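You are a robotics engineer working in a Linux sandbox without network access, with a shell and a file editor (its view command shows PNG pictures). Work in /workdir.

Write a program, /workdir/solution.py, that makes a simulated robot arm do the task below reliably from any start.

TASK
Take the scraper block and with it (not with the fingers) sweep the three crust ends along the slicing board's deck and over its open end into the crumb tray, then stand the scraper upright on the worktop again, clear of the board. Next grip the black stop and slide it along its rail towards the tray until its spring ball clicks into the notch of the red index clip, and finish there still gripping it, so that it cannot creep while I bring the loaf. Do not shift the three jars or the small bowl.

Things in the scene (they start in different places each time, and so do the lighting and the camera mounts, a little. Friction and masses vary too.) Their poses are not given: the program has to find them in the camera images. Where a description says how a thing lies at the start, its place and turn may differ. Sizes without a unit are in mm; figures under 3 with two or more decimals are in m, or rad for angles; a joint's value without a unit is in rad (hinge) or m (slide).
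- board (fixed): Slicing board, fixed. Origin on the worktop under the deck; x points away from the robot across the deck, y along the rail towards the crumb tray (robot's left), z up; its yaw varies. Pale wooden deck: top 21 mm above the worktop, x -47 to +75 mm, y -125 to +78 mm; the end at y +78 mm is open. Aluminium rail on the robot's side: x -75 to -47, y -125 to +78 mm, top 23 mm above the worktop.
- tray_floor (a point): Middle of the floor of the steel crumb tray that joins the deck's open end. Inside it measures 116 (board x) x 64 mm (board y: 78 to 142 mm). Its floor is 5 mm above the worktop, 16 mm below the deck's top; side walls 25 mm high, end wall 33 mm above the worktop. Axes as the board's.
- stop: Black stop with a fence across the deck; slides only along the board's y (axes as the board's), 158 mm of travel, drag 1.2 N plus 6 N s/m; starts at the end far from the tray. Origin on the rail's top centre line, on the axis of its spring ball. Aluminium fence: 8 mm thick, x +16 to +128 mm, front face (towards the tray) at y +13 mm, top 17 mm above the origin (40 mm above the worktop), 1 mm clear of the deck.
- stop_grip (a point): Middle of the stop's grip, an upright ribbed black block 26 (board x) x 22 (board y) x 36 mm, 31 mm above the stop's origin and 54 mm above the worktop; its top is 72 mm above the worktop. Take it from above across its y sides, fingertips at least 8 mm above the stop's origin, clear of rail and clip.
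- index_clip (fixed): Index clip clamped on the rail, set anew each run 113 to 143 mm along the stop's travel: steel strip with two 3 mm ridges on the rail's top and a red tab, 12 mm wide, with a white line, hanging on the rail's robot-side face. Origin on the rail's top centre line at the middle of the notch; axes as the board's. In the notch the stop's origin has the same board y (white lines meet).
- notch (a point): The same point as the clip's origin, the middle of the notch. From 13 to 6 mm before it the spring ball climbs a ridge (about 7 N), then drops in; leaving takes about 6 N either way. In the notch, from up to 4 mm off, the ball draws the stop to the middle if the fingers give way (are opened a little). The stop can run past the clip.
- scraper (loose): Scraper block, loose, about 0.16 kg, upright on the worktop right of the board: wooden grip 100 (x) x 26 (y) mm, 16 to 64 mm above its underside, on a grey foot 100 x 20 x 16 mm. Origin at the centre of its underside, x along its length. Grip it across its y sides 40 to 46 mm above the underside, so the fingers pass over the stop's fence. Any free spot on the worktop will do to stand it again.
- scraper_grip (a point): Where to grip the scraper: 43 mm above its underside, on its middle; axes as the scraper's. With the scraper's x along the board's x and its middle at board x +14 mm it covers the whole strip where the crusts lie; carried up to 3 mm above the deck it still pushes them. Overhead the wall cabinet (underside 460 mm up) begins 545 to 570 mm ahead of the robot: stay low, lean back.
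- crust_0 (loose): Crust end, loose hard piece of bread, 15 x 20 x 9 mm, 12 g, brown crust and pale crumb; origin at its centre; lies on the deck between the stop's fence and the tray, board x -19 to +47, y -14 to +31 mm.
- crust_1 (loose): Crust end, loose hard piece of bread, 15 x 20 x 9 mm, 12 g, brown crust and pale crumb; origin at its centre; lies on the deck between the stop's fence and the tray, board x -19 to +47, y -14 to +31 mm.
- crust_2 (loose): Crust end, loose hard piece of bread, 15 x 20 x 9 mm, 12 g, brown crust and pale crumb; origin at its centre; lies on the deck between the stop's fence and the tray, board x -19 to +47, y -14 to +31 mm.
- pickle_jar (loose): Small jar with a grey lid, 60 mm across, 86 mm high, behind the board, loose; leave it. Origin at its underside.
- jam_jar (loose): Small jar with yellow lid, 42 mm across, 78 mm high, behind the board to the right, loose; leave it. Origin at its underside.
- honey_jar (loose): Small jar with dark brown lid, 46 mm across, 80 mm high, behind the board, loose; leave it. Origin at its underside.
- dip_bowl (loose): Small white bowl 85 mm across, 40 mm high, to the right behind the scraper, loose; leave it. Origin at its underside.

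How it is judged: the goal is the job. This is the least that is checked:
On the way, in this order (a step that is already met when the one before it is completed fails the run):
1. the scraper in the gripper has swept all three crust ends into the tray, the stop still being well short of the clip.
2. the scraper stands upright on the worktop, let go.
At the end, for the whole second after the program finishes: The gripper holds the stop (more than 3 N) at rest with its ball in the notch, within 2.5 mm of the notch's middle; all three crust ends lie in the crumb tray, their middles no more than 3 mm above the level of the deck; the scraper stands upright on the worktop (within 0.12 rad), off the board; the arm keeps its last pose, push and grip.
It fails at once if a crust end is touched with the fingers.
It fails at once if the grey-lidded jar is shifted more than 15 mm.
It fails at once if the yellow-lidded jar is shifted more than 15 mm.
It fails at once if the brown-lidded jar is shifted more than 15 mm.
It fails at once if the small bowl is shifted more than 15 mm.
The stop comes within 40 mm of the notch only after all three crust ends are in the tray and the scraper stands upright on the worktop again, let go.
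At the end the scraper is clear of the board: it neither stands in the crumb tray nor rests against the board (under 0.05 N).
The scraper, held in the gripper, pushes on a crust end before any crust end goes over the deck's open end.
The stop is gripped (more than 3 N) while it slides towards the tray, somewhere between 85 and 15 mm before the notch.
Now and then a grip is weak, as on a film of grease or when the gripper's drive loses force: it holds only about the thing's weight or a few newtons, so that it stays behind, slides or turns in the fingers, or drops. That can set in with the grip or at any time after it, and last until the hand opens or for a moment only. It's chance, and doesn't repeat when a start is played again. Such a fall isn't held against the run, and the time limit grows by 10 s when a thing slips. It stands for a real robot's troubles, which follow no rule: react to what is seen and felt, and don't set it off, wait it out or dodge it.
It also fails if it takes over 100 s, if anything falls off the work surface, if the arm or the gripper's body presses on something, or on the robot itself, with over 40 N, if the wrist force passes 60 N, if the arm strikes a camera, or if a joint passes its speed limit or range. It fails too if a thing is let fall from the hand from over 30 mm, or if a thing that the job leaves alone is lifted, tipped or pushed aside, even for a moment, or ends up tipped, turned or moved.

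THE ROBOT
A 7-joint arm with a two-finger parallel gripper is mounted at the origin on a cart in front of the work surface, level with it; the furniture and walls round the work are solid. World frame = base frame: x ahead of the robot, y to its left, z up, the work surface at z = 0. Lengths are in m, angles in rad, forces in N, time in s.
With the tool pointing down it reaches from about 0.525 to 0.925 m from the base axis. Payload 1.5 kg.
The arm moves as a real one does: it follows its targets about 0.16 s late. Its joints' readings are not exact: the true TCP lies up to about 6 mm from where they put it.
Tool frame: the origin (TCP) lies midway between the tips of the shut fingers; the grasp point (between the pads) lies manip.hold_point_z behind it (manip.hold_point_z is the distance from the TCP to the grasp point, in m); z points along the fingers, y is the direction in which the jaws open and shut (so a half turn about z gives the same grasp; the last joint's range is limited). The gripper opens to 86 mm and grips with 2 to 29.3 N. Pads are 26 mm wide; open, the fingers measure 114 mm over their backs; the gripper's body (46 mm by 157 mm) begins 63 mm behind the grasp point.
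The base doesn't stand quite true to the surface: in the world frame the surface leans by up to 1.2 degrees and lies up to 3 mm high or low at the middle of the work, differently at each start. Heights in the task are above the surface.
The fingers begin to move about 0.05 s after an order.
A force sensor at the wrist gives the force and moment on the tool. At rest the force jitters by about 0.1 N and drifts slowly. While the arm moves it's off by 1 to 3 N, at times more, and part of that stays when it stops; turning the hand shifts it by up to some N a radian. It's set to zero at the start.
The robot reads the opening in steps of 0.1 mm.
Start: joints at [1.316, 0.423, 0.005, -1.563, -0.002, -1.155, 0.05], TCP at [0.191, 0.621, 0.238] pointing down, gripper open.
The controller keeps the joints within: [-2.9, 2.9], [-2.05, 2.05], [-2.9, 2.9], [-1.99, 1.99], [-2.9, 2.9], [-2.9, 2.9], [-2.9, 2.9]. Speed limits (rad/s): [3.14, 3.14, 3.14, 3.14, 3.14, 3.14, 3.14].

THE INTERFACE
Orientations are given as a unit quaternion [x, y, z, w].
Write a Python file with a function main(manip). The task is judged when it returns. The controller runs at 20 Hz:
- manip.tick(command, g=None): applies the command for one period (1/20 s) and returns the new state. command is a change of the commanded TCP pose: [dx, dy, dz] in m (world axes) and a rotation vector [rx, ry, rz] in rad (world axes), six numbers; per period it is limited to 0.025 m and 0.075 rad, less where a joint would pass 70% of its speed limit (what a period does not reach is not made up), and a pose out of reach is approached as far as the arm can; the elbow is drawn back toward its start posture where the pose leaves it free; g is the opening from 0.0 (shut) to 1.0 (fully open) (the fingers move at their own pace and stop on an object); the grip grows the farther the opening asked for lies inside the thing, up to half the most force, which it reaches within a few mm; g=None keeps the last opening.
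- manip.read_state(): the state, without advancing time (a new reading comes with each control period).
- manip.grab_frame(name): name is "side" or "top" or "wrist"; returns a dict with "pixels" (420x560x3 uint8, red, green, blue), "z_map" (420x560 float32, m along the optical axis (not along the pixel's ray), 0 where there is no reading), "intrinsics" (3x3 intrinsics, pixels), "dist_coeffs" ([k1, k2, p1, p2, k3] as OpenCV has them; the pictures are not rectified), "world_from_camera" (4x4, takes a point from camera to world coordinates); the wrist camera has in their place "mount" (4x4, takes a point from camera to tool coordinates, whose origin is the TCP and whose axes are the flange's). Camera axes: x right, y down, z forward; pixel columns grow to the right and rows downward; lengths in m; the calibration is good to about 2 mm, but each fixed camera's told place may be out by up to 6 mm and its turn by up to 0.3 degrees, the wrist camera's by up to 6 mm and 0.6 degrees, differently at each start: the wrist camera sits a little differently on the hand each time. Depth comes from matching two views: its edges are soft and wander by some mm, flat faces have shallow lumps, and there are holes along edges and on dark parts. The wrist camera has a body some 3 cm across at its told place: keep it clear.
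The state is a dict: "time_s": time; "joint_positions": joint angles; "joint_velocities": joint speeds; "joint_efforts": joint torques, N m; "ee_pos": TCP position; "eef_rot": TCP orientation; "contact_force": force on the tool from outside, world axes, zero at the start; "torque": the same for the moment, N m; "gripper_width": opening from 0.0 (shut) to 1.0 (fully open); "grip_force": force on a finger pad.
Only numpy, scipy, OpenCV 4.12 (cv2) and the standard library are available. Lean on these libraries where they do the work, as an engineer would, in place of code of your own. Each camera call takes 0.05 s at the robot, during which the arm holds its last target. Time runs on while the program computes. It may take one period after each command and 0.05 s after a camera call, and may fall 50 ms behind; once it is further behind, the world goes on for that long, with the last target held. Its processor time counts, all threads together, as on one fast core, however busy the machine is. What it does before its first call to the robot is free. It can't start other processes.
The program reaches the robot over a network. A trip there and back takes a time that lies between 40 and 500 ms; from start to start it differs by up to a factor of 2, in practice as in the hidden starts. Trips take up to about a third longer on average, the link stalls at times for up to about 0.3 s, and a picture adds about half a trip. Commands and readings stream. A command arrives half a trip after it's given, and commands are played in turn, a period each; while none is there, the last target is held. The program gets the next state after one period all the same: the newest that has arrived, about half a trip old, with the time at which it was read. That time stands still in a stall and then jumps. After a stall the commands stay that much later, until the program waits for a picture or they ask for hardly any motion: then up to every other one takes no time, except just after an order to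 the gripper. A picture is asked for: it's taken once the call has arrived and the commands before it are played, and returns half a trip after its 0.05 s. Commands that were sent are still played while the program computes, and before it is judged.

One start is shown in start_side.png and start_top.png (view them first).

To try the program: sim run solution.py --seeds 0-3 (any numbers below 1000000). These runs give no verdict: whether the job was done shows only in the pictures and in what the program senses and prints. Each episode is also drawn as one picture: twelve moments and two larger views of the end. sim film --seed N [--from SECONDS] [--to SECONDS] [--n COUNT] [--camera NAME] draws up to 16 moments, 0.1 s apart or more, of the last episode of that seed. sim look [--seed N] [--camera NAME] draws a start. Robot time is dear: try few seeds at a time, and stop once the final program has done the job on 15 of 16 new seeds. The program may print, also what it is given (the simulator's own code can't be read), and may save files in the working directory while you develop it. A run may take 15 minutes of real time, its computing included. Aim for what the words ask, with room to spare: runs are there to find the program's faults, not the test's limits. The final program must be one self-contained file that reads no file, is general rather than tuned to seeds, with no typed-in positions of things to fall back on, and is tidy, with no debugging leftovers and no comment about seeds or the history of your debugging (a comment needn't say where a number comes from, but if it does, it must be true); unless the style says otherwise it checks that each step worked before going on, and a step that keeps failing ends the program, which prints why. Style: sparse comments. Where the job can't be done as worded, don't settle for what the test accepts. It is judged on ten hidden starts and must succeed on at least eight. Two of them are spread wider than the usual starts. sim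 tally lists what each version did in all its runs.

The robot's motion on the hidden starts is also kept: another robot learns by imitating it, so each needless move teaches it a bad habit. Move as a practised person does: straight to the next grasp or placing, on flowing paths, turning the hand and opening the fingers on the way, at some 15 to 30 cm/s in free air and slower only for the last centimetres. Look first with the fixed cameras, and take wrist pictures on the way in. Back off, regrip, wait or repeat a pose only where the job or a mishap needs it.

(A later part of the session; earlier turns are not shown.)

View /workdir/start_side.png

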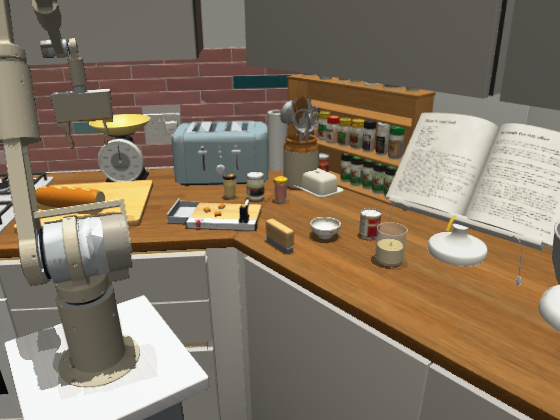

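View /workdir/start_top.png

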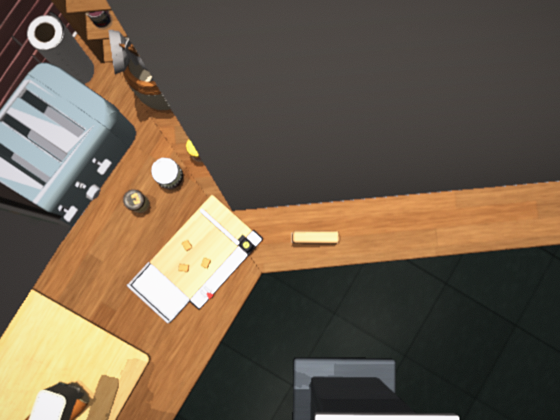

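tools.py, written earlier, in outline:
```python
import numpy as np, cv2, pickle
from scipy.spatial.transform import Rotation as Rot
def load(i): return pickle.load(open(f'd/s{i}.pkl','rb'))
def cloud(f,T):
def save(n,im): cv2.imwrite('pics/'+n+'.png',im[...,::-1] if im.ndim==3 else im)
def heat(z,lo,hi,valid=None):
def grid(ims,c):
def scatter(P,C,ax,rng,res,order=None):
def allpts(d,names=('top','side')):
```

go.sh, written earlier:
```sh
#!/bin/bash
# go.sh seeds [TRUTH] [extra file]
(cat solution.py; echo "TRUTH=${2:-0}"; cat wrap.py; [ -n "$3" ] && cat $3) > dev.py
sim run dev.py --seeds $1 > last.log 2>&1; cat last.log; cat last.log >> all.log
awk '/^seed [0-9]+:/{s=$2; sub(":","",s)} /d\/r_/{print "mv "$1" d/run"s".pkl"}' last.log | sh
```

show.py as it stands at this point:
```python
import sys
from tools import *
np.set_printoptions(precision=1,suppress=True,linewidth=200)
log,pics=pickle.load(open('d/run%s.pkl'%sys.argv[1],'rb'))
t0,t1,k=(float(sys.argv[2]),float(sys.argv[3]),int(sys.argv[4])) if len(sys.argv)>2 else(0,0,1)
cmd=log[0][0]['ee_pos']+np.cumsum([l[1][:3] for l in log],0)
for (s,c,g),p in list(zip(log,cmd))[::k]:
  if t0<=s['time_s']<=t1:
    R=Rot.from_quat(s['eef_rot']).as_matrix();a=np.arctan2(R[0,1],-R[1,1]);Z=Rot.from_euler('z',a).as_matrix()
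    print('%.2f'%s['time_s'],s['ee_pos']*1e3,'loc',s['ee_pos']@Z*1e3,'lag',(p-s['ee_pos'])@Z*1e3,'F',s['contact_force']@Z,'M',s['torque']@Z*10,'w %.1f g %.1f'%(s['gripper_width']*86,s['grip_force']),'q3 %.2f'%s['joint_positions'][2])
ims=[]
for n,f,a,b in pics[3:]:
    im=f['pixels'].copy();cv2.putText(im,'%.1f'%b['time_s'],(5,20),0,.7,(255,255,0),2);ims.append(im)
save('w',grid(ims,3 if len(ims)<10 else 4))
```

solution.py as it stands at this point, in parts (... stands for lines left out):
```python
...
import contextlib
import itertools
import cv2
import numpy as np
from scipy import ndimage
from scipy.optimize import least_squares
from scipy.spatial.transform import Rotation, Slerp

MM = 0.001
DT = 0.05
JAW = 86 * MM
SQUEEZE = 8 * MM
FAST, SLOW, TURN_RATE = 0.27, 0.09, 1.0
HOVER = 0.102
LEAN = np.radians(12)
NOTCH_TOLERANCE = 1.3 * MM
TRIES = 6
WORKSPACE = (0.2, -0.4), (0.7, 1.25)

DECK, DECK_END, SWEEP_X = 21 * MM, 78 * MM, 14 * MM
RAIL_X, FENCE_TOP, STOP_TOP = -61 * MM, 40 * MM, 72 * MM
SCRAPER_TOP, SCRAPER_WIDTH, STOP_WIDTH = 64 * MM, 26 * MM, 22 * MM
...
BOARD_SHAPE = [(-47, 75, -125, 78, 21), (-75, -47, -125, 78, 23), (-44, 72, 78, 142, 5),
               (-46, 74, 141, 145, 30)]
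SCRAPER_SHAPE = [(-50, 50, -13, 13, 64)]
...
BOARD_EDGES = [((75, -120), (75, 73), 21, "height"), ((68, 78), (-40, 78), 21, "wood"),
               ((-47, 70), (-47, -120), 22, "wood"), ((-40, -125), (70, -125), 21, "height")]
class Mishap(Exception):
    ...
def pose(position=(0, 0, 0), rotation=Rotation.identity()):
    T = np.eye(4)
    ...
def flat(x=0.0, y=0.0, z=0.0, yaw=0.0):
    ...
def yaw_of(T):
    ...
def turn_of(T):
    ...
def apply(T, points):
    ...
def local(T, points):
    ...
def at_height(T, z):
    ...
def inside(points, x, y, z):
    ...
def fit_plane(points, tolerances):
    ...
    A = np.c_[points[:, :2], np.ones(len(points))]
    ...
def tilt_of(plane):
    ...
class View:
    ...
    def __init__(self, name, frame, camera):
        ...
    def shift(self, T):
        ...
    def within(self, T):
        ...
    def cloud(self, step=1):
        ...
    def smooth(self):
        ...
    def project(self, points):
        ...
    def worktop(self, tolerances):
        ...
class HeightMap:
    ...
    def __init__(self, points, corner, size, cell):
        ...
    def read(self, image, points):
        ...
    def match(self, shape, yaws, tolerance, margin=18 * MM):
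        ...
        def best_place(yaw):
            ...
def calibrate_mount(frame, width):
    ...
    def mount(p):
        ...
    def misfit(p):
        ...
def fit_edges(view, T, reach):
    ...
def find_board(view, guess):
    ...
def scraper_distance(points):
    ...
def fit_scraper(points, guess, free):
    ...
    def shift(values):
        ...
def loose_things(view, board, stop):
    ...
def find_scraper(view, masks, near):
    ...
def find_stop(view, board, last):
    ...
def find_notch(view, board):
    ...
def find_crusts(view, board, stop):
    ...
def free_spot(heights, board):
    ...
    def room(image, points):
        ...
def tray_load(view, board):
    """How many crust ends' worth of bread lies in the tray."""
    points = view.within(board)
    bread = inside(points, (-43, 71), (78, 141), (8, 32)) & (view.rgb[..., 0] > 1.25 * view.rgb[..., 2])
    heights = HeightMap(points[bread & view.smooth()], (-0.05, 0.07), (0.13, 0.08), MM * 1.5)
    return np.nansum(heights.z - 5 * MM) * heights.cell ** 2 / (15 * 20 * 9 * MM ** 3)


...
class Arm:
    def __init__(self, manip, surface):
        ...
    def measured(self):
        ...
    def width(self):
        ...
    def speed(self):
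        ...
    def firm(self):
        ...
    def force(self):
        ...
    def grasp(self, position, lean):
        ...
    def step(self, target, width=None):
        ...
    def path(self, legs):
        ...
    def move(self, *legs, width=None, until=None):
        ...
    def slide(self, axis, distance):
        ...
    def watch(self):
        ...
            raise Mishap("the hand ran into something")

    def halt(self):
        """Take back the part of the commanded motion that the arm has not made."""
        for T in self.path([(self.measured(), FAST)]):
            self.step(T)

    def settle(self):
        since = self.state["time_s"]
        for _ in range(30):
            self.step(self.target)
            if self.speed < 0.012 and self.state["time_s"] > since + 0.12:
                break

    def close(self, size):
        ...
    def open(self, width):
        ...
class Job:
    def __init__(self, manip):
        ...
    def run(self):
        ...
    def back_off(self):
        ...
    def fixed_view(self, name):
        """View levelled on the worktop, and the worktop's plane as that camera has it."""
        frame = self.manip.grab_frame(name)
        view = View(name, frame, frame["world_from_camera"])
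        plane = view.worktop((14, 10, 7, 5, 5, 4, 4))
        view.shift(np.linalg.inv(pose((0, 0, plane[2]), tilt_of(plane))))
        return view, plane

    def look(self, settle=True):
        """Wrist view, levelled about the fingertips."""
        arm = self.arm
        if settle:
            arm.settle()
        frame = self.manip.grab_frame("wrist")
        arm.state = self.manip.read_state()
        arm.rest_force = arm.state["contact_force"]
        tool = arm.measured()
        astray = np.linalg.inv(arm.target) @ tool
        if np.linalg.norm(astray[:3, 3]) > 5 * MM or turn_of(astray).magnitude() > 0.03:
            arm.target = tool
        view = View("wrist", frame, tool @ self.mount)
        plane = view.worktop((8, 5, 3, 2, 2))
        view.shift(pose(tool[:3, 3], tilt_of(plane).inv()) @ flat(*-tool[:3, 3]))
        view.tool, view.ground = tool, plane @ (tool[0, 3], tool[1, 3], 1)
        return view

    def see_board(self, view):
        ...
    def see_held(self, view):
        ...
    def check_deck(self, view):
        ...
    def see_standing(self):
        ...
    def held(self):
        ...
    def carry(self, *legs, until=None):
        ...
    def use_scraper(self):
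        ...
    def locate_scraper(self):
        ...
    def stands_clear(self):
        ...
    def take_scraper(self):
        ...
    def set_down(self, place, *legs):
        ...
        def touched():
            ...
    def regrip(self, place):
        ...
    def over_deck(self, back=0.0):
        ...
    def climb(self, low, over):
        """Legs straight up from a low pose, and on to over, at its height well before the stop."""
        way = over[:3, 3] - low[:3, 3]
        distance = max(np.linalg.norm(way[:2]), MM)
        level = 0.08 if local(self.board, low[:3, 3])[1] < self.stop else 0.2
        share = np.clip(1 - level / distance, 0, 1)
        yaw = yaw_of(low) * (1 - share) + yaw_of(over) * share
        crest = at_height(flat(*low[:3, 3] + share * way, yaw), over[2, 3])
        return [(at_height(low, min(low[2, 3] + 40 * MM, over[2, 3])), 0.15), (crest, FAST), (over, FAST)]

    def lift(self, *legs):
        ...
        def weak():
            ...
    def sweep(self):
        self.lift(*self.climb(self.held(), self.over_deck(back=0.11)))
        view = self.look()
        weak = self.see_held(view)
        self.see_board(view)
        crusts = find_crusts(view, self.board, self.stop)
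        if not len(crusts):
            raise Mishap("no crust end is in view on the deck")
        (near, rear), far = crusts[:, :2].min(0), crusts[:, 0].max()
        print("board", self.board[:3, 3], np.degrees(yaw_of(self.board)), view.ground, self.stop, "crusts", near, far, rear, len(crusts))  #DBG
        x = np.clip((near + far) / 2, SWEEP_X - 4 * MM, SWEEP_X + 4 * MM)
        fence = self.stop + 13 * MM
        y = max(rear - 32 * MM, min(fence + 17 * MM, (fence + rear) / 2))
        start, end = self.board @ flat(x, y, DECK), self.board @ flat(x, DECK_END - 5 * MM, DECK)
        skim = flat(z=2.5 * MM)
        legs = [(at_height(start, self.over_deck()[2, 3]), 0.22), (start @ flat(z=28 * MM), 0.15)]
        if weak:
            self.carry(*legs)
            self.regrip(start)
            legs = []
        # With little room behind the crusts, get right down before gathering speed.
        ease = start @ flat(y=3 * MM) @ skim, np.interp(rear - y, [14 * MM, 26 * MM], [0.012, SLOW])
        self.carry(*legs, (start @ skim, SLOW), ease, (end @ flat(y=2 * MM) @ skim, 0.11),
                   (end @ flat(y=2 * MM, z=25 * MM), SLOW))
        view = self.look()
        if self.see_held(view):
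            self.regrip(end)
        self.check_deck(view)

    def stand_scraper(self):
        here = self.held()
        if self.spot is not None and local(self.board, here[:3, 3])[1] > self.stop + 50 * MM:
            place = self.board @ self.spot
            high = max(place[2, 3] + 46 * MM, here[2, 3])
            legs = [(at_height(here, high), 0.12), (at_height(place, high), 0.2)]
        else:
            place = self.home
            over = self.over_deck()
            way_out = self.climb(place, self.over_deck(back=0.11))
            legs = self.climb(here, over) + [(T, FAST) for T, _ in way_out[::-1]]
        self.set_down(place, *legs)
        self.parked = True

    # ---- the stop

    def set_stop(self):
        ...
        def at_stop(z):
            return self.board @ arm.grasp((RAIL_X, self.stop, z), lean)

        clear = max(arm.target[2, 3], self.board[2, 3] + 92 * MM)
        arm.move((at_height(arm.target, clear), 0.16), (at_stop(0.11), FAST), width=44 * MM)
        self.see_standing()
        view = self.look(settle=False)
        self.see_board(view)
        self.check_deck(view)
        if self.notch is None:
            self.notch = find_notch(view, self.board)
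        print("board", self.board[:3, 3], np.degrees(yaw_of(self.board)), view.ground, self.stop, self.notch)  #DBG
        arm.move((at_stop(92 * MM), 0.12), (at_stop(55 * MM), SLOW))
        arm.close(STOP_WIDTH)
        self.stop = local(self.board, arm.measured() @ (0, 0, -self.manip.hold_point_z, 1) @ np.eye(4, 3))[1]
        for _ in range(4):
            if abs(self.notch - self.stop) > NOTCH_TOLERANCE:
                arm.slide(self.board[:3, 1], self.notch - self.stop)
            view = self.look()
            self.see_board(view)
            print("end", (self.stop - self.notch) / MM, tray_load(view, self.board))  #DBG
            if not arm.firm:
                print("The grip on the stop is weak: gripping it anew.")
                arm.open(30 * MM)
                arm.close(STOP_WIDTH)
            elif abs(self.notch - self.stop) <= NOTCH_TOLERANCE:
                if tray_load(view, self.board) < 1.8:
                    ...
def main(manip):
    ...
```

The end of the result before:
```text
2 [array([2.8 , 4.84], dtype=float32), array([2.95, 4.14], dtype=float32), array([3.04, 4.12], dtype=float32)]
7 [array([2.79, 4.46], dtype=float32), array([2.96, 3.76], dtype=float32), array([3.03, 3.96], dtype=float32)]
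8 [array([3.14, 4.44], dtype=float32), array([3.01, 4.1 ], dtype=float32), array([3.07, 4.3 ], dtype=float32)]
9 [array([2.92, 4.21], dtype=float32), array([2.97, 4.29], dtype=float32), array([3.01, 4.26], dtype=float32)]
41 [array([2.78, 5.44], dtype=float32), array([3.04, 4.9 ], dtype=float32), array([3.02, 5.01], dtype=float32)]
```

```bash
cd /workdir; cat > ed.py <<'E'
s=open('solution.py').read()
def rep(a,b):
    global s
    assert a in s,a
    s=s.replace(a,b)
def between(a,b,new):
    global s
    i=s.index(a);j=s.index(b,i);s=s[:i]+new+s[j:]
def write(): open('solution.py','w').write(s)
E
python3 - <<'E'
from ed import *
between("    bread = inside(","    return np.nansum",'''    bread = points[inside(points, (-41, 69), (79, 138), (8, 32)) & view.smooth()]
    heights = HeightMap(bread, (-0.05, 0.07), (0.13, 0.08), 1.5 * MM)
''')
rep("tray_load(view, self.board) < 1.8","tray_load(view, self.board) < 2.4")
rep('''            raise Mishap("no crust end is in view on the deck")''','''            self.swept = True
            return''')
between("    def stand_scraper(","        self.set_down(place, *legs)",'''    def stand_scraper(self):
        here = self.held()
        tray_side = local(self.board, here[:3, 3])[1] > self.stop + 20 * MM
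        if tray_side and self.spot is not None:
            place = self.board @ self.spot
            high = max(place[2, 3] + 46 * MM, here[2, 3])
            legs = [(at_height(here, high), 0.12), (at_height(place, high), 0.2)]
        else:
            place, gate = self.home, self.over_deck(back=0.11)
            legs = self.climb(here, self.over_deck() if tray_side else gate)
            legs += [(T, FAST) for T, _ in self.climb(place, gate)[::-1]]
''')
write()
E
(./go.sh 8-11 1; ./go.sh 41-41 1) | grep -v -e drawn -e d/r_ -e printed
```

```text
seed 8: ran (23.86 s, 0.72 s of it while the program computed)
  peaks (forces smoothed over 0.04 s; joint_speed as a share of its limit): {'wrist_N': 17.83, 'joint_speed': 0.42}
    scraper [ 0.5177  0.184  -0.005 ] [112.2377   0.       0.    ] 0.9927404718693285 0.09686995359906131 0.025024079156837353
    held [ 1.4294  0.     -0.1511] 0.6957900016130518 1.0
    board [ 0.4891  0.4651 -0.0061] 61.834633717646284 -0.006203021680379883 -0.09087490105628968 crusts -0.025865126 0.045457542 -0.03820911 1589
    held [0.1437 0.     0.038 ] 0.17326925146536823 1.0
    standing top 0.786139690865311
    board [ 0.4893  0.465  -0.0075] 61.73662815944754 -0.007555361827770412 -0.09077019879221918 0.026991355919242718
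    end -0.1882845097788341 3.2452202
    Done: the stop is held in the notch.
    done at 21.4167 grip 14.649630188941956
    TRUTH: released stop moved 0.03 mm
seed 9: ran (22.1 s, 0.7 s of it while the program computed)
  peaks (forces smoothed over 0.04 s; joint_speed as a share of its limit): {'wrist_N': 14.72, 'joint_speed': 0.37}
    scraper [ 0.5182  0.1504 -0.0004] [114.1069   0.       0.    ] 0.9962264150943396 0.09729344400340895 0.02513340556148924
    held [ 0.7469  0.     -0.4981] 0.6165014786981078 1.0
    board [ 0.516   0.3517 -0.0017] 61.74287759924947 -0.0017345160218819608 -0.08090889939665794 crusts -0.018982619 0.06209306 -0.025501128 1538
    held [ 0.1254 -0.     -0.0179] 0.11928318304816862 1.0
    standing top 0.6992541941513839
    board [ 0.516   0.3517 -0.0021] 61.91124565828027 -0.002189915517227856 -0.08077885994315148 0.04318724470633881
    end -0.40486689705269974 2.923626
    Done: the stop is held in the notch.
    done at 19.6417 grip 14.650199711322784
    TRUTH: released stop moved 0.13 mm
seed 10: ran (22.25 s, 0.75 s of it while the program computed)
  peaks (forces smoothed over 0.04 s; joint_speed as a share of its limit): {'wrist_N': 15.8, 'joint_speed': 0.39}
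    scraper [ 0.5403  0.0367 -0.0037] [84.0985  0.      0.    ] 0.9923954372623575 0.09622583160109434 0.02399223185653565
    held [-0.087  -0.     -0.5257] 0.5092178198194536 1.0
    board [ 0.4836  0.4215 -0.0058] 50.875498259122146 -0.005907486408929817 -0.08222035431861877 crusts -0.029510614 0.044236664 -0.024310015 1442
    held [ 0.0978  0.     -0.0629] 0.14512757145197727 1.0
    standing top 0.6187570453448582
    board [ 0.483   0.4214 -0.0059] 51.052034380845875 -0.0059663459303567635 -0.08210717999935149 0.019540138471983097
    end 0.010758321620799038 3.004457
    Done: the stop is held in the notch.
    done at 19.8917 grip 14.653988778591156
    TRUTH: released stop moved -0.08 mm
seed 11: ran (23.57 s, 0.73 s of it while the program computed)
  peaks (forces smoothed over 0.04 s; joint_speed as a share of its limit): {'wrist_N': 16.61, 'joint_speed': 0.41}
    scraper [ 0.5323  0.151  -0.0052] [112.5437   0.       0.    ] 0.9943181818181818 0.09524915638051869 0.024258670832995266
    held [ 1.6332  0.     -0.3112] 0.818401887535125 1.0
    board [ 0.4909  0.434  -0.0061] 48.926996239594494 -0.006184377825214797 -0.0951920714378357 crusts -0.028477464 0.057274956 -0.04513814 1472
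    held [ 0.073  -0.     -0.0184] 0.07022373660314477 1.0
    standing top 0.5689538330742373
    board [ 0.4907  0.4338 -0.0062] 48.962569249691015 -0.006200614364622287 -0.09506333807110787 0.043250216094746156
    end 0.0709720570902378 2.8803968
    Done: the stop is held in the notch.
    done at 21.0833 grip 14.655983000993729
    TRUTH: released stop moved 0.01 mm
4 run
seed 41: ran (22.17 s, 0.71 s of it while the program computed)
  peaks (forces smoothed over 0.04 s; joint_speed as a share of its limit): {'wrist_N': 14.35, 'joint_speed': 0.4}
    scraper [ 0.5598  0.0023 -0.0068] [92.0116  0.      0.    ] 0.9921568627450981 0.09664728731738638 0.02445995123994682
    held [ 2.4639 -0.     -0.1978] 0.624702640935967 1.0
    board [ 0.5483  0.3517 -0.0078] 62.72885406625779 -0.007812187453932117 -0.08637691700458527 crusts -0.016550852 0.05731143 -0.042672932 1651
    held [0.0877 0.     0.0808] 0.10576461107865512 1.0
    standing top 0.6036051932698439
    board [ 0.5476  0.3527 -0.0086] 62.911202105285646 -0.008601644841226918 -0.08635156342387199 0.026155579894563685
    end -0.08783683159066524 2.948769
    Done: the stop is held in the notch.
    done at 19.85 grip 14.644500464200974
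    TRUTH: released stop moved 0.03 mm
1 run
```

```bash
cd /workdir; python3 show.py 11 8.6 12.2 2 | cut -c1-200; echo; python3 show.py 41 8.6 12 2| cut -c1-200; sim film --seed 41 --from 8 --to 19.5 --n 16; cat > speed.py <<'E'
import sys
from tools import *
im=np.full((200*len(sys.argv[1:]),1400,3),255,np.uint8)
for r,n in enumerate(sys.argv[1:]):
    log,pics=pickle.load(open('d/run%s.pkl'%n,'rb'))
    t=np.array([l[0]['time_s'] for l in log]);t,k=np.unique(t,return_index=True);S=[log[i][0] for i in k]
    P=np.array([s['ee_pos'] for s in S]);v=np.linalg.norm(np.diff(P,axis=0),axis=1)/np.diff(t);sc=1400/max(t[-1],22)
    F=np.array([np.linalg.norm(s['contact_force']) for s in S]);W=np.array([s['gripper_width'] for s in S])
    for y,c in((np.r_[0,v]*500,(0,0,255)),(P[:,2]*700,(0,160,0)),(F*5,(255,0,0)),(W*100,(150,150,150))):
        cv2.polylines(im,[np.c_[t*sc,200*r+195-y].astype(np.int32)],False,c)
    for s in range(int(t[-1])+1):cv2.putText(im,str(s),(int(s*sc),200*r+12),0,.35,(0,0,0))
    cv2.putText(im,n,(1340,200*r+40),0,.6,(0,0,0))
save('sp',im)
E
python3 speed.py 8 9 10 11 41
```

View /workdir/pics/w.png

View /workdir/pics/sp.png

```text
8.68 [537.  294.4 107.8] loc [ 584.8 -181.7  107.8] lag [0.3 0.2 0.1] F [-1.   0.7 -1.4] M [0.1 1.5 0. ] w 25.9 g 14.6 q3 -0.25
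8.78 [537.1 294.4 107.8] loc [ 584.9 -181.8  107.8] lag [3.7 2.9 0. ] F [-0.9  0.7 -1.4] M [0.  1.5 0.1] w 25.9 g 14.6 q3 -0.25
8.88 [537.1 294.5 107.8] loc [ 585.  -181.7  107.8] lag [14.2 11.  -0.1] F [-1.2  0.3 -1.4] M [-0.   1.6  0. ] w 25.9 g 14.6 q3 -0.25
8.98 [537.5 295.6 107.8] loc [ 586.1 -181.2  107.8] lag [29.3 22.9 -0.4] F [-1.4  0.4 -1.8] M [0.  1.8 0.1] w 25.9 g 14.6 q3 -0.25
9.07 [538.6 300.1 107.9] loc [ 589.9 -179.4  107.9] lag [42.8 34.  -0.8] F [-2.   0.2 -1.2] M [-0.1  1.9  0. ] w 25.9 g 14.6 q3 -0.25
9.18 [540.8 311.5 108.1] loc [ 599.  -175.3  108.1] lag [50.5 40.7 -1.4] F [-2.2 -0.5 -0.9] M [-0.1  1.8  0.1] w 25.9 g 14.6 q3 -0.25
9.28 [544.2 331.  108.2] loc [ 614.  -169.4  108.2] lag [48.3 39.8 -4.7] F [-0.9  0.1 -1.4] M [-0.2  1.6  0. ] w 25.9 g 14.6 q3 -0.25
9.36 [545.8 347.6 107.9] loc [ 625.8 -164.7  107.9] lag [ 42.3  34.3 -13.7] F [-1.1  1.1 -2.9] M [0.1 1.4 0. ] w 25.9 g 14.6 q3 -0.24
9.47 [548.5 372.8 107. ] loc [ 644.1 -157.9  107. ] lag [ 23.5  19.6 -25.9] F [ 0.3  0.5 -2.8] M [0.3 1.2 0.1] w 25.9 g 14.6 q3 -0.23
9.58 [550.1 391.4 102.6] loc [ 657.5 -153.3  102.6] lag [  8.7   8.2 -33.7] F [-0.9  0.6 -0.9] M [0.3 0.6 0.2] w 25.9 g 14.6 q3 -0.22
9.68 [549.4 400.6  92.8] loc [ 663.  -150.9   92.8] lag [  2.3   1.6 -33.9] F [-0.1 -0.4 -2. ] M [0.3 0.9 0.1] w 25.9 g 14.6 q3 -0.20
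9.78 [549.6 405.3  81.3] loc [ 666.1 -150.2   81.3] lag [ -1.3  -0.4 -29.9] F [-1.5  0.9 -1.7] M [0.3 1.2 0.1] w 25.9 g 14.6 q3 -0.19
9.88 [550.6 406.   71.2] loc [ 667.4 -150.2   71.2] lag [ -2.5   4.4 -24. ] F [-0.9  0.5 -0.5] M [0.1 1.2 0.1] w 25.9 g 14.6 q3 -0.18
9.98 [550.3 404.6  59.9] loc [ 666.4 -149.6   59.9] lag [ -1.3  13.8 -13.9] F [-0.3  0.2 -1. ] M [-0.1  1.4  0. ] w 25.9 g 14.6 q3 -0.17
10.07 [549.3 404.4  53.3] loc [ 665.8 -148.    53.3] lag [-0.5 23.8 -7.3] F [-0.8 -0.4 -0.6] M [-0.2  1.5  0. ] w 25.9 g 14.6 q3 -0.16
10.17 [546.6 405.8  48.5] loc [ 665.5 -143.3   48.5] lag [ 0.1 31.9 -2.7] F [-0.5 -0.1 -0.9] M [-0.2  1.4  0.1] w 25.9 g 14.6 q3 -0.16
10.28 [540.2 410.9  46. ] loc [ 665.4 -134.    46. ] lag [ 0.4 34.8 -0.3] F [-1.  -0.6 -1.1] M [-0.5  1.4 -0. ] w 25.9 g 14.5 q3 -0.16
10.38 [531.5 418.2  43.9] loc [ 664.9 -123.7   43.9] lag [ 0.6 34.3  1.7] F [-1.6  0.9 -1.6] M [-0.1  1.3  0. ] w 25.9 g 14.6 q3 -0.16
10.47 [523.5 425.7  43.3] loc [ 665.1 -114.    43.3] lag [ 0.3 34.4  2.2] F [ 0.4  0.7 -1.2] M [-0.2  0.9  0.1] w 25.9 g 14.6 q3 -0.16
10.58 [513.5 434.3  43.5] loc [ 664.8 -101.9   43.5] lag [ 0.5 32.2  1.9] F [-0.4 -0.3 -1.3] M [ 0.   1.4 -0. ] w 25.9 g 14.6 q3 -0.16
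10.68 [504.8 442.3  44. ] loc [664.9 -90.8  44. ] lag [ 0.2 31.4  1.2] F [-0.3  1.2 -0.3] M [-0.1  1.4 -0. ] w 25.9 g 14.6 q3 -0.16
10.78 [496.1 450.3  44.5] loc [665.3 -79.7  44.5] lag [-0.1 30.6  0.7] F [-1.8  1.2 -2.3] M [-0.1  1.4  0.1] w 25.9 g 14.6 q3 -0.16
10.87 [488.8 456.9  44.7] loc [665.4 -70.4  44.7] lag [-0.3 31.7  0.4] F [-0.8  0.7 -1.6] M [-0.1  1.3  0. ] w 25.9 g 14.6 q3 -0.16
10.98 [478.6 466.   44.6] loc [665.5 -57.4  44.6] lag [-0.4 29.   0.4] F [ 0.1 -0.1 -1.9] M [0.  1.3 0. ] w 25.9 g 14.6 q3 -0.16
11.07 [471.5 472.   44.7] loc [665.5 -47.5  44.7] lag [-0.3 29.1  1.5] F [-1.5  0.1 -1.1] M [-0.   1.3  0. ] w 25.9 g 14.6 q3 -0.16
11.18 [463.4 478.9  44.8] loc [665.4 -35.8  44.8] lag [-0.2 23.9  6. ] F [-1.1  1.3 -1.7] M [-0.   1.5  0.1] w 25.9 g 14.6 q3 -0.16
11.28 [455.8 485.4  45.1] loc [665.3 -25.4  45.1] lag [-0.1 15.3 13.1] F [-0.1  0.  -1.4] M [0.  1.4 0.1] w 25.9 g 14.6 q3 -0.16
11.38 [449.9 490.9  46.7] loc [665.7 -17.6  46.7] lag [-0.4  7.4 17.7] F [-0.8  1.1 -1. ] M [0.3 1.2 0.2] w 25.9 g 14.6 q3 -0.17
11.47 [445.4 493.8  50.8] loc [664.9 -12.4  50.8] lag [ 0.4  2.1 16.2] F [-0.3  1.4 -1.9] M [0.3 1.4 0.1] w 25.9 g 14.6 q3 -0.17
11.57 [443.5 494.   56.8] loc [663.8 -10.2  56.8] lag [ 1.5  0.6 10.4] F [-0.8  0.6 -1.9] M [0.2 1.4 0.1] w 25.9 g 14.6 q3 -0.17
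11.68 [443.2 493.3  62.6] loc [663.1  -9.5  62.6] lag [2.1 0.8 4.7] F [-0.6 -0.1 -1.9] M [0.  1.5 0.1] w 25.9 g 14.6 q3 -0.17
11.76 [443.7 493.7  65.2] loc [663.6  -9.5  65.2] lag [1.6 0.9 2.1] F [-0.  -0.1 -1.1] M [0.  1.3 0.1] w 25.9 g 14.6 q3 -0.17
11.88 [444.3 493.9  67. ] loc [664.3  -9.6  67. ] lag [1.  1.2 0.3] F [-0.9  0.4 -1.2] M [0.1 1.3 0. ] w 25.9 g 14.6 q3 -0.17

8.68 [588.1 226.7 114. ] loc [ 517.5 -359.8  114. ] lag [25.1 12.6 -0.9] F [ 0.1 -0.6 -1.4] M [0.1 1.9 0.1] w 25.9 g 14.6 q3 -0.17
8.78 [590.3 231.9 113.9] loc [ 521.6 -360.8  113.9] lag [39.5 20.  -1.3] F [-1.6 -1.8 -0.2] M [-0.2  2.3 -0.2] w 25.9 g 14.6 q3 -0.16
8.88 [593.3 248.6 113.5] loc [ 530.9 -363.1  113.5] lag [44.6 21.2 -1.4] F [ 0.1 -0.4 -2.1] M [-0.1  1.9 -0.1] w 25.9 g 14.6 q3 -0.15
8.98 [596.5 270.4 112.9] loc [ 542.6 -366.7  112.9] lag [44.7 19.2 -1.8] F [-0.1  0.6 -1.3] M [ 0.1  1.5 -0. ] w 25.9 g 14.6 q3 -0.14
9.08 [599.8 293.1 112.2] loc [ 555.  -371.   112.2] lag [39.2 15.1 -5.2] F [-0.6 -0.3 -0.6] M [ 0.2  1.4 -0. ] w 25.9 g 14.6 q3 -0.12
9.18 [603.4 314.4 111. ] loc [ 567.1 -375.9  111. ] lag [ 26.2   9.3 -14.1] F [-0.1 -0.3 -0.7] M [0.2 1.  0. ] w 25.9 g 14.6 q3 -0.11
9.28 [606.2 330.7 107.5] loc [ 576.5 -380.1  107.5] lag [ 11.6   4.  -23.9] F [ 0.2 -0.3 -0.2] M [0.  0.8 0. ] w 25.9 g 14.6 q3 -0.10
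9.38 [607.3 339.6  99.1] loc [ 581.2 -382.5   99.1] lag [  3.    0.6 -27.3] F [ 0.4 -0.1 -1.2] M [ 0.2  0.9 -0. ] w 25.9 g 14.6 q3 -0.09
9.47 [607.7 343.8  88.6] loc [ 583.3 -383.7   88.6] lag [ -1.1  -1.  -26.5] F [ 0.2 -0.  -0.2] M [0.3 1.3 0. ] w 25.9 g 14.6 q3 -0.08
9.58 [609.1 345.6  76.8] loc [ 585.3 -384.5   76.8] lag [ -3.4  -0.3 -22. ] F [ 0.4 -0.6 -2.3] M [ 0.1  1.2 -0. ] w 25.9 g 14.6 q3 -0.07
9.68 [608.8 344.2  66.1] loc [ 584.7 -383.7   66.1] lag [ -2.1   2.  -14.9] F [ 0.8 -1.2 -1.9] M [ 0.1  1.5 -0. ] w 25.9 g 14.6 q3 -0.06
9.78 [608.1 343.1  57.7] loc [ 583.7 -383.1   57.7] lag [-0.8  7.4 -7.3] F [ 0.4  0.2 -1.3] M [-0.   1.5 -0.1] w 25.9 g 14.6 q3 -0.06
9.88 [606.5 343.1  52.8] loc [ 582.6 -382.3   52.8] lag [-0.1 15.2 -2.5] F [ 0.2  0.2 -0.8] M [-0.2  1.6 -0.1] w 25.9 g 14.6 q3 -0.05
9.98 [603.2 343.5  49.7] loc [ 582.7 -377.3   49.7] lag [ 1.  23.   0.5] F [-0.9 -0.1  0.3] M [-0.5  1.4 -0.1] w 25.9 g 14.6 q3 -0.05
10.05 [599.1 344.7  47.8] loc [ 582.4 -372.    47.8] lag [ 1.8 29.8  2.3] F [ 0.3 -1.7  1.7] M [-1.5 -0.1 -0.5] w 25.9 g 14.6 q3 -0.05
10.18 [586.6 351.5  47.8] loc [ 582.2 -358.8   47.8] lag [ 1.5 26.6  2.2] F [-0.7 -1.1 -1.3] M [0.1 1.5 0. ] w 25.9 g 14.6 q3 -0.05
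10.28 [579.4 356.1  48.2] loc [ 581.9 -351.9   48.2] lag [ 0.8 29.   1.7] F [-0.   1.3 -1.8] M [0.  1.3 0. ] w 25.9 g 14.6 q3 -0.04
10.38 [572.7 360.4  49. ] loc [ 582.7 -344.    49. ] lag [ 0.1 32.1  0.8] F [ 0.  -0.7 -2.3] M [-0.3  1.3 -0.1] w 25.9 g 14.6 q3 -0.04
10.48 [562.6 366.1  49.4] loc [ 582.9 -332.9   49.4] lag [-0.4 31.6  0.2] F [-0.4 -0.4 -3. ] M [-0.2  1.4 -0.1] w 25.9 g 14.6 q3 -0.04
10.57 [553.4 371.3  49.5] loc [ 583.  -322.9   49.5] lag [-0.8 32.   0. ] F [ 0.2 -2.3 -1.7] M [-0.1  1.4 -0. ] w 25.9 g 14.6 q3 -0.04
10.68 [542.3 377.7  49.5] loc [ 583.1 -310.9   49.5] lag [-1.3 30.2 -0.1] F [ 0.2 -1.3 -2.3] M [-0.1  1.5 -0. ] w 25.9 g 14.6 q3 -0.04
10.78 [532.1 383.4  49.4] loc [ 583.3 -299.8   49.4] lag [-1.7 29.5 -0. ] F [ 0.2 -0.6 -1.9] M [ 0.   1.4 -0.1] w 25.9 g 14.6 q3 -0.05
10.88 [522.8 387.6  49.3] loc [ 583.2 -289.    49.3] lag [-1.2 28.9  1. ] F [-0.5 -1.2 -1.3] M [-0.2  1.4 -0.1] w 25.9 g 14.6 q3 -0.05
10.98 [513.7 391.7  49.3] loc [ 583.  -278.1   49.3] lag [-0.6 24.7  5.3] F [-1.   0.1 -0.8] M [-0.2  1.4 -0.1] w 25.9 g 14.6 q3 -0.05
11.07 [505.2 395.7  49.4] loc [ 582.8 -268.4   49.4] lag [-0.2 17.  12.5] F [-0.9 -1.2 -2.1] M [-0.1  1.5 -0. ] w 25.9 g 14.6 q3 -0.06
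11.17 [497.5 399.3  50.6] loc [ 582.6 -260.    50.6] lag [ 0.2  8.6 17.8] F [ 0.8 -0.4 -1.2] M [0.4 1.5 0. ] w 25.9 g 14.6 q3 -0.06
11.28 [492.3 402.6  55.1] loc [ 583.  -254.    55.1] lag [-0.3  2.6 16.1] F [ 0.2  0.5 -1.8] M [0.3 1.5 0.1] w 25.9 g 14.6 q3 -0.06
11.38 [490.3 403.2  62.1] loc [ 582.8 -251.5   62.1] lag [0.1 0.5 9.5] F [-0.1  0.4 -2.3] M [ 0.2  1.5 -0.1] w 25.9 g 14.6 q3 -0.07
11.47 [489.5 402.5  66.9] loc [ 582.1 -250.6   66.9] lag [1.1 0.1 4.8] F [ 0.3 -0.1 -1.4] M [0.  1.4 0. ] w 25.9 g 14.6 q3 -0.07
11.58 [488.9 401.8  69.5] loc [ 581.4 -250.    69.5] lag [ 1.9 -0.1  2.1] F [ 0.2 -0.1 -1.8] M [ 0.1  1.4 -0. ] w 25.9 g 14.6 q3 -0.07
11.87 [489.8 402.6  71. ] loc [ 582.4 -250.4   71. ] lag [0.9 0.5 0.6] F [ 0.2  0.1 -1.9] M [0.  1.4 0. ] w 25.9 g 14.6 q3 -0.07
11.95 [490.  402.7  71.2] loc [ 582.7 -250.5   71.2] lag [1.  4.6 0.4] F [-0.   0.2 -1.5] M [ 0.1  1.5 -0. ] w 25.9 g 14.6 q3 -0.07
picture: /workdir/pics/part_0_41.png
```

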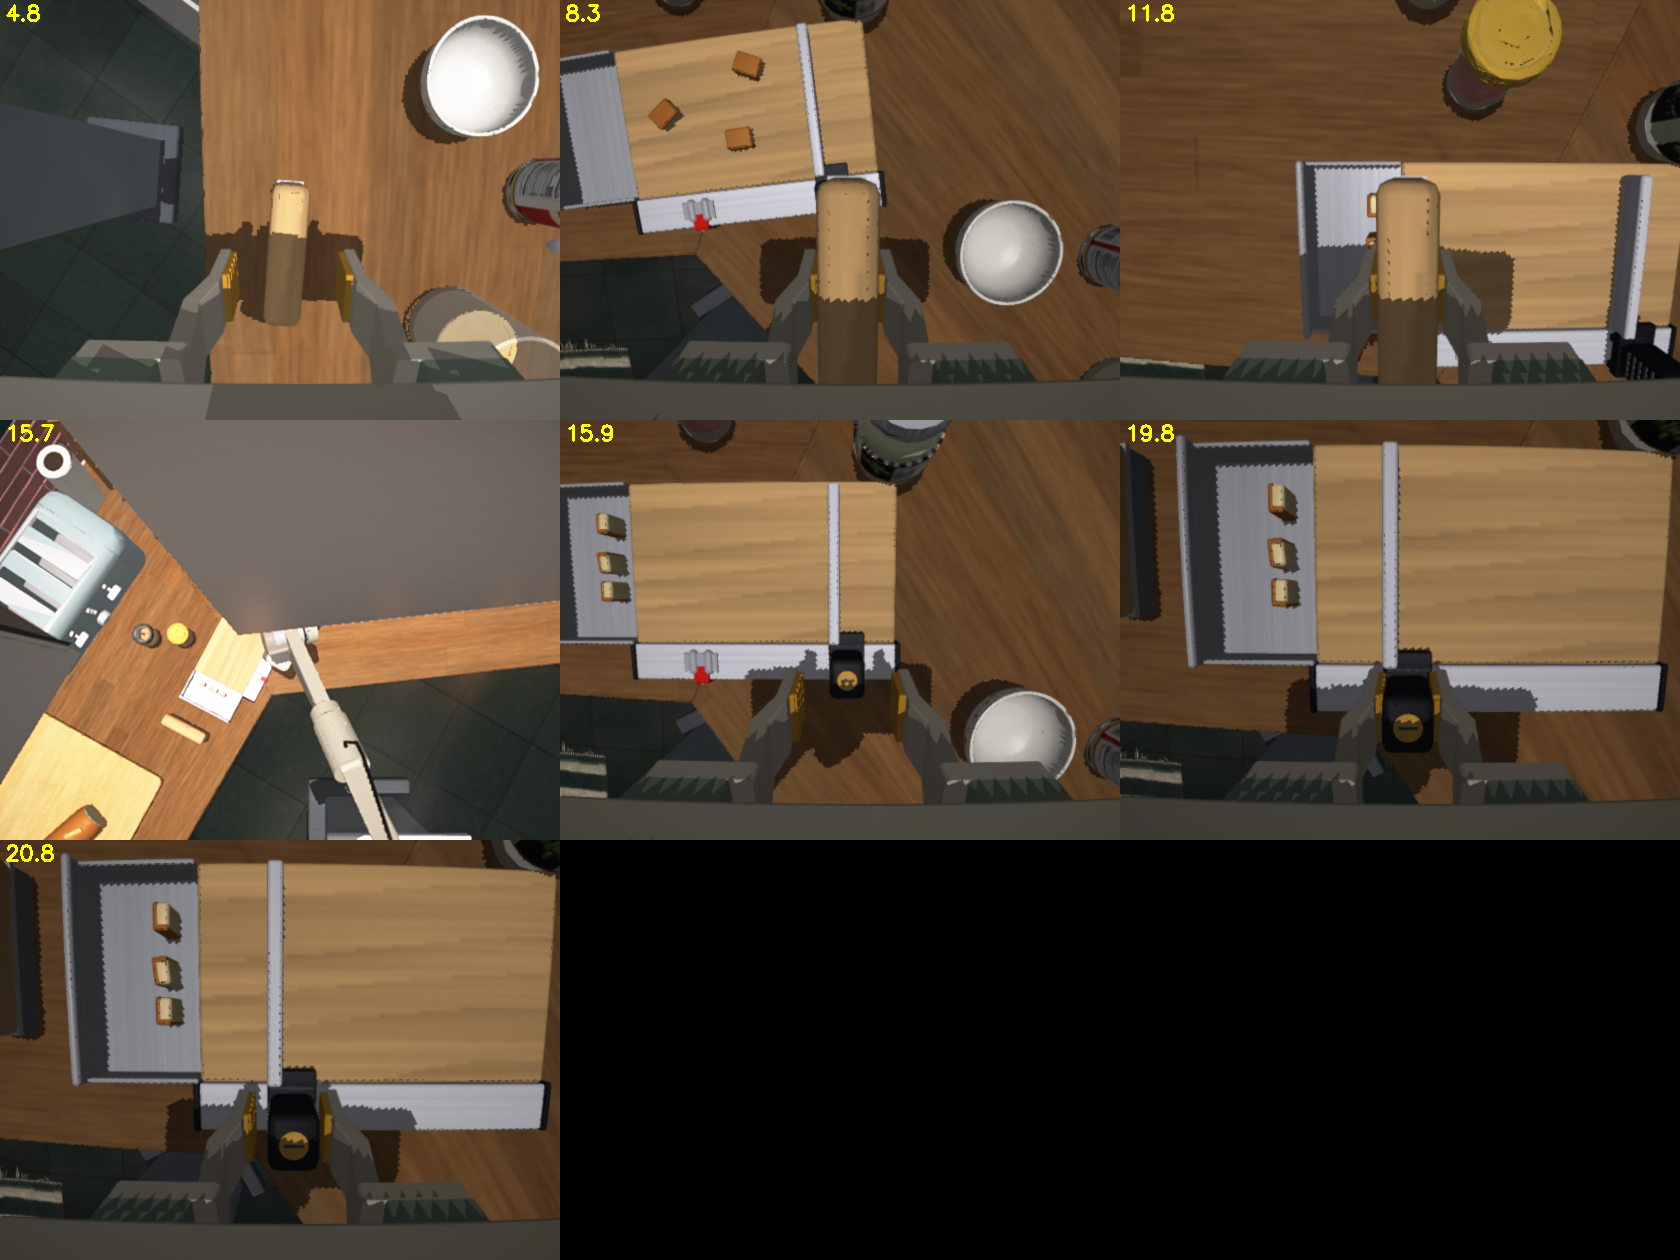

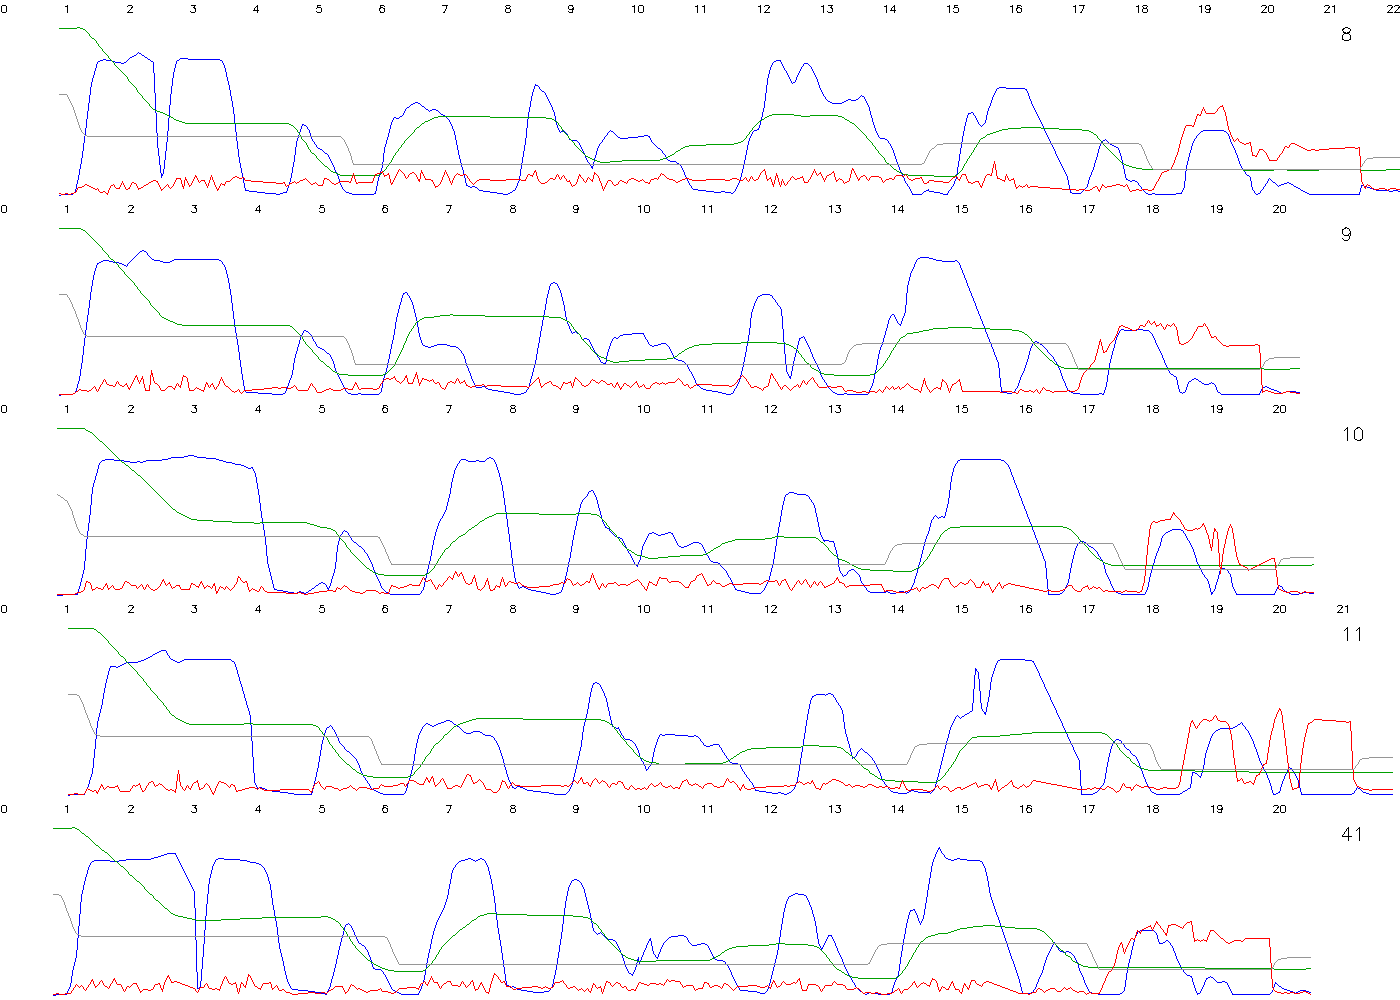

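```bash
cd /workdir; python3 - <<'E'
from ed import *
between("    def look(self","        astray =",'''    def look(self, settle=True):
        """Wrist view, levelled about the fingertips."""
        arm = self.arm
        if settle:
            arm.settle(0.03)
        arm.state = self.manip.read_state()
        before = arm.measured()
        frame = self.manip.grab_frame("wrist")
        arm.state = self.manip.read_state()
        arm.rest_force = arm.state["contact_force"]
        tool = arm.measured()
        # The picture is taken about two thirds of the way from the one reading to the other.
        tool[:3, 3] += (before[:3, 3] - tool[:3, 3]) / 3
''')
rep("arm.target = tool\n","arm.target = arm.measured()\n")
rep("> 5 * MM or turn_of(astray)","> 6 * MM or turn_of(astray)")
rep("    def settle(self):","    def settle(self, speed=0.015):")
rep("if self.speed < 0.012 and self.state[\"time_s\"] > since + 0.12:","if self.speed < speed and self.state[\"time_s\"] > since + 0.07:")
rep("back=0.11","back=0.095");rep("level = 0.08 if","level = 0.095 if")
rep("[14 * MM, 26 * MM], [0.012, SLOW]","[16 * MM, 30 * MM], [0.01, SLOW]")
rep("0.27, 0.09, 1.0","0.27, 0.09, 1.2")
write()
E
cat > drop.py <<'E'
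def _claim():
    for i, d in enumerate(open('drops.txt').read().split()):
        try: _os.mkdir('claim/%d' % i); return float(d)
        except FileExistsError: pass
_D = _claim(); print('DROP after', _D)
_tick = _Rec.tick
def _dtick(s, c, g=None):
    st = s.m.read_state()
    if g is not None: s.g = g
    if not hasattr(s, 't0') and st['grip_force'] > 11: s.t0, s.n = st['time_s'], 0
    if hasattr(s, 't0') and st['time_s'] > s.t0 + _D and s.n < 9:
        s.n += 1
        if s.n == 1: print('dropping at', st['time_s'], st['ee_pos'])
        g = max(s.g, .0262 / JAW) if s.n < 6 else s.g
    return _tick(s, c, g)
_Rec.tick = _dtick
E
cat > dgo.sh <<'E'
#!/bin/bash
rm -rf claim; mkdir claim; echo $2 > drops.txt; ./go.sh $1 0 drop.py | grep -v -e d/r_ -e printed -e drawn | cut -c1-190
E
chmod +x dgo.sh; sed -i 's/^TRIES = 6/TRIES = 3/' solution.py; ./dgo.sh 12-19 "0.05 0.6 0.9 1.3 2.4 2.9 4.2 6.0"
```

```text
seed 12: ran (23.26 s, 0.7 s of it while the program computed)
  peaks (forces smoothed over 0.04 s; joint_speed as a share of its limit): {'wrist_N': 31.19, 'joint_speed': 0.31}
    DROP after 0.05
    scraper [ 0.5309  0.0269 -0.0051] [74.6775  0.      0.    ] 0.9960159362549801 0.09473585119969205 0.02452004064334612
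    dropping at 6.2667 [0.5312 0.0295 0.0311]
    The grip on the scraper is weak: setting it down to grip it anew.
    held [ 3.5345 -0.      0.274 ] 0.5626195590461747 1.0
    board [ 0.4643  0.4366 -0.0062] 51.28529321842239 -0.006148500326861226 -0.09431179502606393 crusts -0.00953974 0.056195803 -0.033356376 1525
    held [ 0.0237 -0.     -0.0216] 0.06187222019763405 1.0
    standing top 0.6896571582238386
    board [ 0.4636  0.4364 -0.0061] 51.445913790084376 -0.006075166038481428 -0.09449422919750214 0.02271040386588002
    end -0.20772990465784888 2.9646647
    Done: the stop is held in the notch.
    done at 21.9083 grip 14.648627936840057
seed 13: ran (23.62 s, 0.71 s of it while the program computed)
  peaks (forces smoothed over 0.04 s; joint_speed as a share of its limit): {'wrist_N': 17.71, 'joint_speed': 0.45}
    DROP after 1.3
    scraper [ 0.5325  0.047  -0.0074] [102.1718   0.       0.    ] 0.9963702359346642 0.09588651262993483 0.024250895148140383
    dropping at 7.2333 [0.5475 0.1978 0.1069]
    held [ -0.9092   0.     -16.4108] 0.3040953625863844 1.0
    board [ 0.5078  0.4205 -0.0086] 52.81238828999697 -0.008665761845023594 -0.09691951462626458 crusts -0.025765715 0.060441602 -0.050424986 1489
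    The grip on the scraper is weak: setting it down to grip it anew.
    held [-0.048  -0.     -1.7392] 0.08365277080613193 1.0
    standing top 0.5902770882719297
    board [ 0.5075  0.4208 -0.0089] 52.99108958996404 -0.008948454382216848 -0.0970061760544777 0.043980438284045104
    end 0.03392096661960359 2.9163158
    Done: the stop is held in the notch.
    done at 22.2833 grip 14.67380627989769
seed 14: ran (11.83 s, 0.68 s of it while the program computed)
  peaks (forces smoothed over 0.04 s; joint_speed as a share of its limit): {'wrist_N': 2.02, 'joint_speed': 0.31}
    DROP after 0.6
    scraper [ 0.544   0.0394 -0.0012] [85.0277  0.      0.    ] 0.9960707269155207 0.09698511787685599 0.02391430111172066
    dropping at 6.775 [0.5399 0.0459 0.0463]
    Trying again: the grip was lost.
    scraper [ 0.5841  0.1362 -0.0395] [69.283  -2.3392 -2.9265] 0.39444444444444443 0.10759725365276179 0.07929940399821261
    Trying again: the wrist camera does not find the scraper.
    scraper [ 0.5843  0.1356 -0.0389] [73.1497 -1.6981 -2.8961] 0.4 0.10755233050011492 0.07909340477415017
    Giving up: the wrist camera does not find the scraper.
    done at 10.475 grip 0.0
seed 15: ran (12.56 s, 0.72 s of it while the program computed)
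  peaks (forces smoothed over 0.04 s; joint_speed as a share of its limit): {'wrist_N': 2.48, 'joint_speed': 0.52}
    DROP after 0.9
    scraper [ 0.5253  0.0189 -0.0025] [108.0373   0.       0.    ] 0.9980353634577603 0.09627987132228465 0.02457638861854705
    dropping at 6.9083 [0.5257 0.0627 0.0737]
    Trying again: the grip was lost.
    scraper [ 0.4834  0.1981 -0.0403] [80.9688 -0.2043  6.1094] 0.4930966469428008 0.1011000861058414 0.06391810951156668
    Trying again: the wrist camera does not find the scraper.
    scraper [ 0.4839  0.198  -0.0407] [80.5539 -0.173   5.3857] 0.4911242603550296 0.10196399915394658 0.06311900563517564
    Giving up: the wrist camera does not find the scraper.
    done at 11.2167 grip 0.0
seed 16: ran (28.29 s, 0.8 s of it while the program computed)
  peaks (forces smoothed over 0.04 s; joint_speed as a share of its limit): {'wrist_N': 17.0, 'joint_speed': 0.43}
    DROP after 2.4
    scraper [ 0.5551 -0.014  -0.0087] [100.4713   0.       0.    ] 1.0 0.09494328904111772 0.02368571093459515
    The grip on the scraper is weak: setting it down to grip it anew.
    dropping at 8.5333 [ 0.5545 -0.0108  0.0342]
    Trying again: the grip was lost.
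    scraper [ 0.5536 -0.0106 -0.0088] [99.0507  0.      0.    ] 0.9981785063752276 0.096430476376154 0.0240173366577211
    held [ 0.6521 -0.     -1.6458] 0.8791793250608807 1.0
    board [ 0.4743  0.3894 -0.0086] 54.165608450732115 -0.008579194911805338 -0.08134350144863128 crusts -0.030004134 0.044594377 -0.014175184 1508
    held [-0.0157  0.     -0.0311] 0.07328123422740766 1.0
    standing top 0.6329031381725545
    board [ 0.474   0.3897 -0.0084] 54.68266087734355 -0.008280844116188528 -0.0808050330877304 0.016826781811796924
    end -1.8224161217444168 3.269048
    end -0.19687322028805881 3.4161806
    Done: the stop is held in the notch.
    done at 26.9583 grip 14.653409868478775
seed 17: ran (19.22 s, 0.75 s of it while the program computed)
  peaks (forces smoothed over 0.04 s; joint_speed as a share of its limit): {'wrist_N': 33.96, 'joint_speed': 0.68}
    DROP after 2.9
    scraper [ 0.5122  0.0844 -0.0006] [90.8979  0.      0.    ] 0.9980842911877394 0.09615756896494082 0.0241951482646503
    held [ 0.587  -0.     -0.5249] 0.5833335915562661 1.0
    board [ 0.4866  0.4134 -0.0015] 54.433026634638665 -0.0015375277699631066 -0.08632851356267929 crusts -0.022719447 0.046626486 -0.038958736 1520
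    dropping at 8.8083 [0.5352 0.3525 0.1145]
    Trying again: the hand ran into something.
    held [-1.4843  0.     35.5197] 33.57452128784108 0.7725490196078432
    board [ 0.4867  0.4133 -0.0015] 54.48223977187877 -0.0015255251218244392 -0.09709620812535286 crusts -0.022849787 0.046621114 -0.038995218 1459
    The grip on the scraper is weak: setting it down to grip it anew.
    Trying again: the fingers found no firm grip.
    scraper [ 0.5004  0.4654 -0.0173] [47.4695 -0.0067 -1.3397] 0.3333333333333333 0.09843795252730547 0.06413010050937201
    Giving up: the wrist camera does not find the scraper.
    done at 17.875 grip 0.0
seed 18: ran (22.59 s, 0.65 s of it while the program computed)
  peaks (forces smoothed over 0.04 s; joint_speed as a share of its limit): {'wrist_N': 16.86, 'joint_speed': 0.51}
    DROP after 4.2
    scraper [ 0.5081  0.1524 -0.0043] [105.6503   0.       0.    ] 0.9960552268244576 0.09705665149807656 0.02446151683273956
    held [ 0.4302  0.     -0.2007] 0.7451278629817747 1.0
    board [ 0.4728  0.4172 -0.0058] 49.087104274482584 -0.005851224899369261 -0.08658914232254028 crusts -0.0413942 0.05113112 -0.0397867 1481
    dropping at 9.9417 [0.4593 0.4443 0.0522]
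    held [ 0.3084 -0.     -8.094 ] 0.028389170662048113 1.0
    The grip on the scraper is weak: setting it down to grip it anew.
    standing top 0.6438014535411377
    board [ 0.4715  0.4173 -0.0056] 49.515005887968584 -0.005650930921900639 -0.08663370350003244 0.032571570746726675
    end -0.015838258094473534 3.057263
    Done: the stop is held in the notch.
    done at 21.2333 grip 14.653111696243286
seed 19: ran (20.47 s, 0.66 s of it while the program computed)
  peaks (forces smoothed over 0.04 s; joint_speed as a share of its limit): {'wrist_N': 45.32, 'joint_speed': 0.44}
    DROP after 6.0
    scraper [ 0.5048  0.0712 -0.0003] [94.7929  0.      0.    ] 0.9964285714285714 0.09671113513575443 0.02416369550113784
    held [ 1.0304  0.     -0.2991] 0.57738935524342 1.0
    board [ 0.4898  0.425  -0.001 ] 49.11061316974569 -0.0009941904802502001 -0.08689246290922165 crusts -0.032586116 0.03371882 -0.034325227 1413
    held [ 0.0971  0.     -0.0381] 0.06925931337434602 1.0
    dropping at 11.8833 [0.3934 0.5799 0.0788]
    standing top 0.6521801452687217
    board [ 0.4881  0.4258 -0.0012] 49.5311874050678 -0.0011938592660068652 -0.08704939672350884 0.037214492732351806
    end -0.31410690552571147 4.2149463
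    Done: the stop is held in the notch.
    done at 19.1417 grip 14.652273058891296
8 run
```

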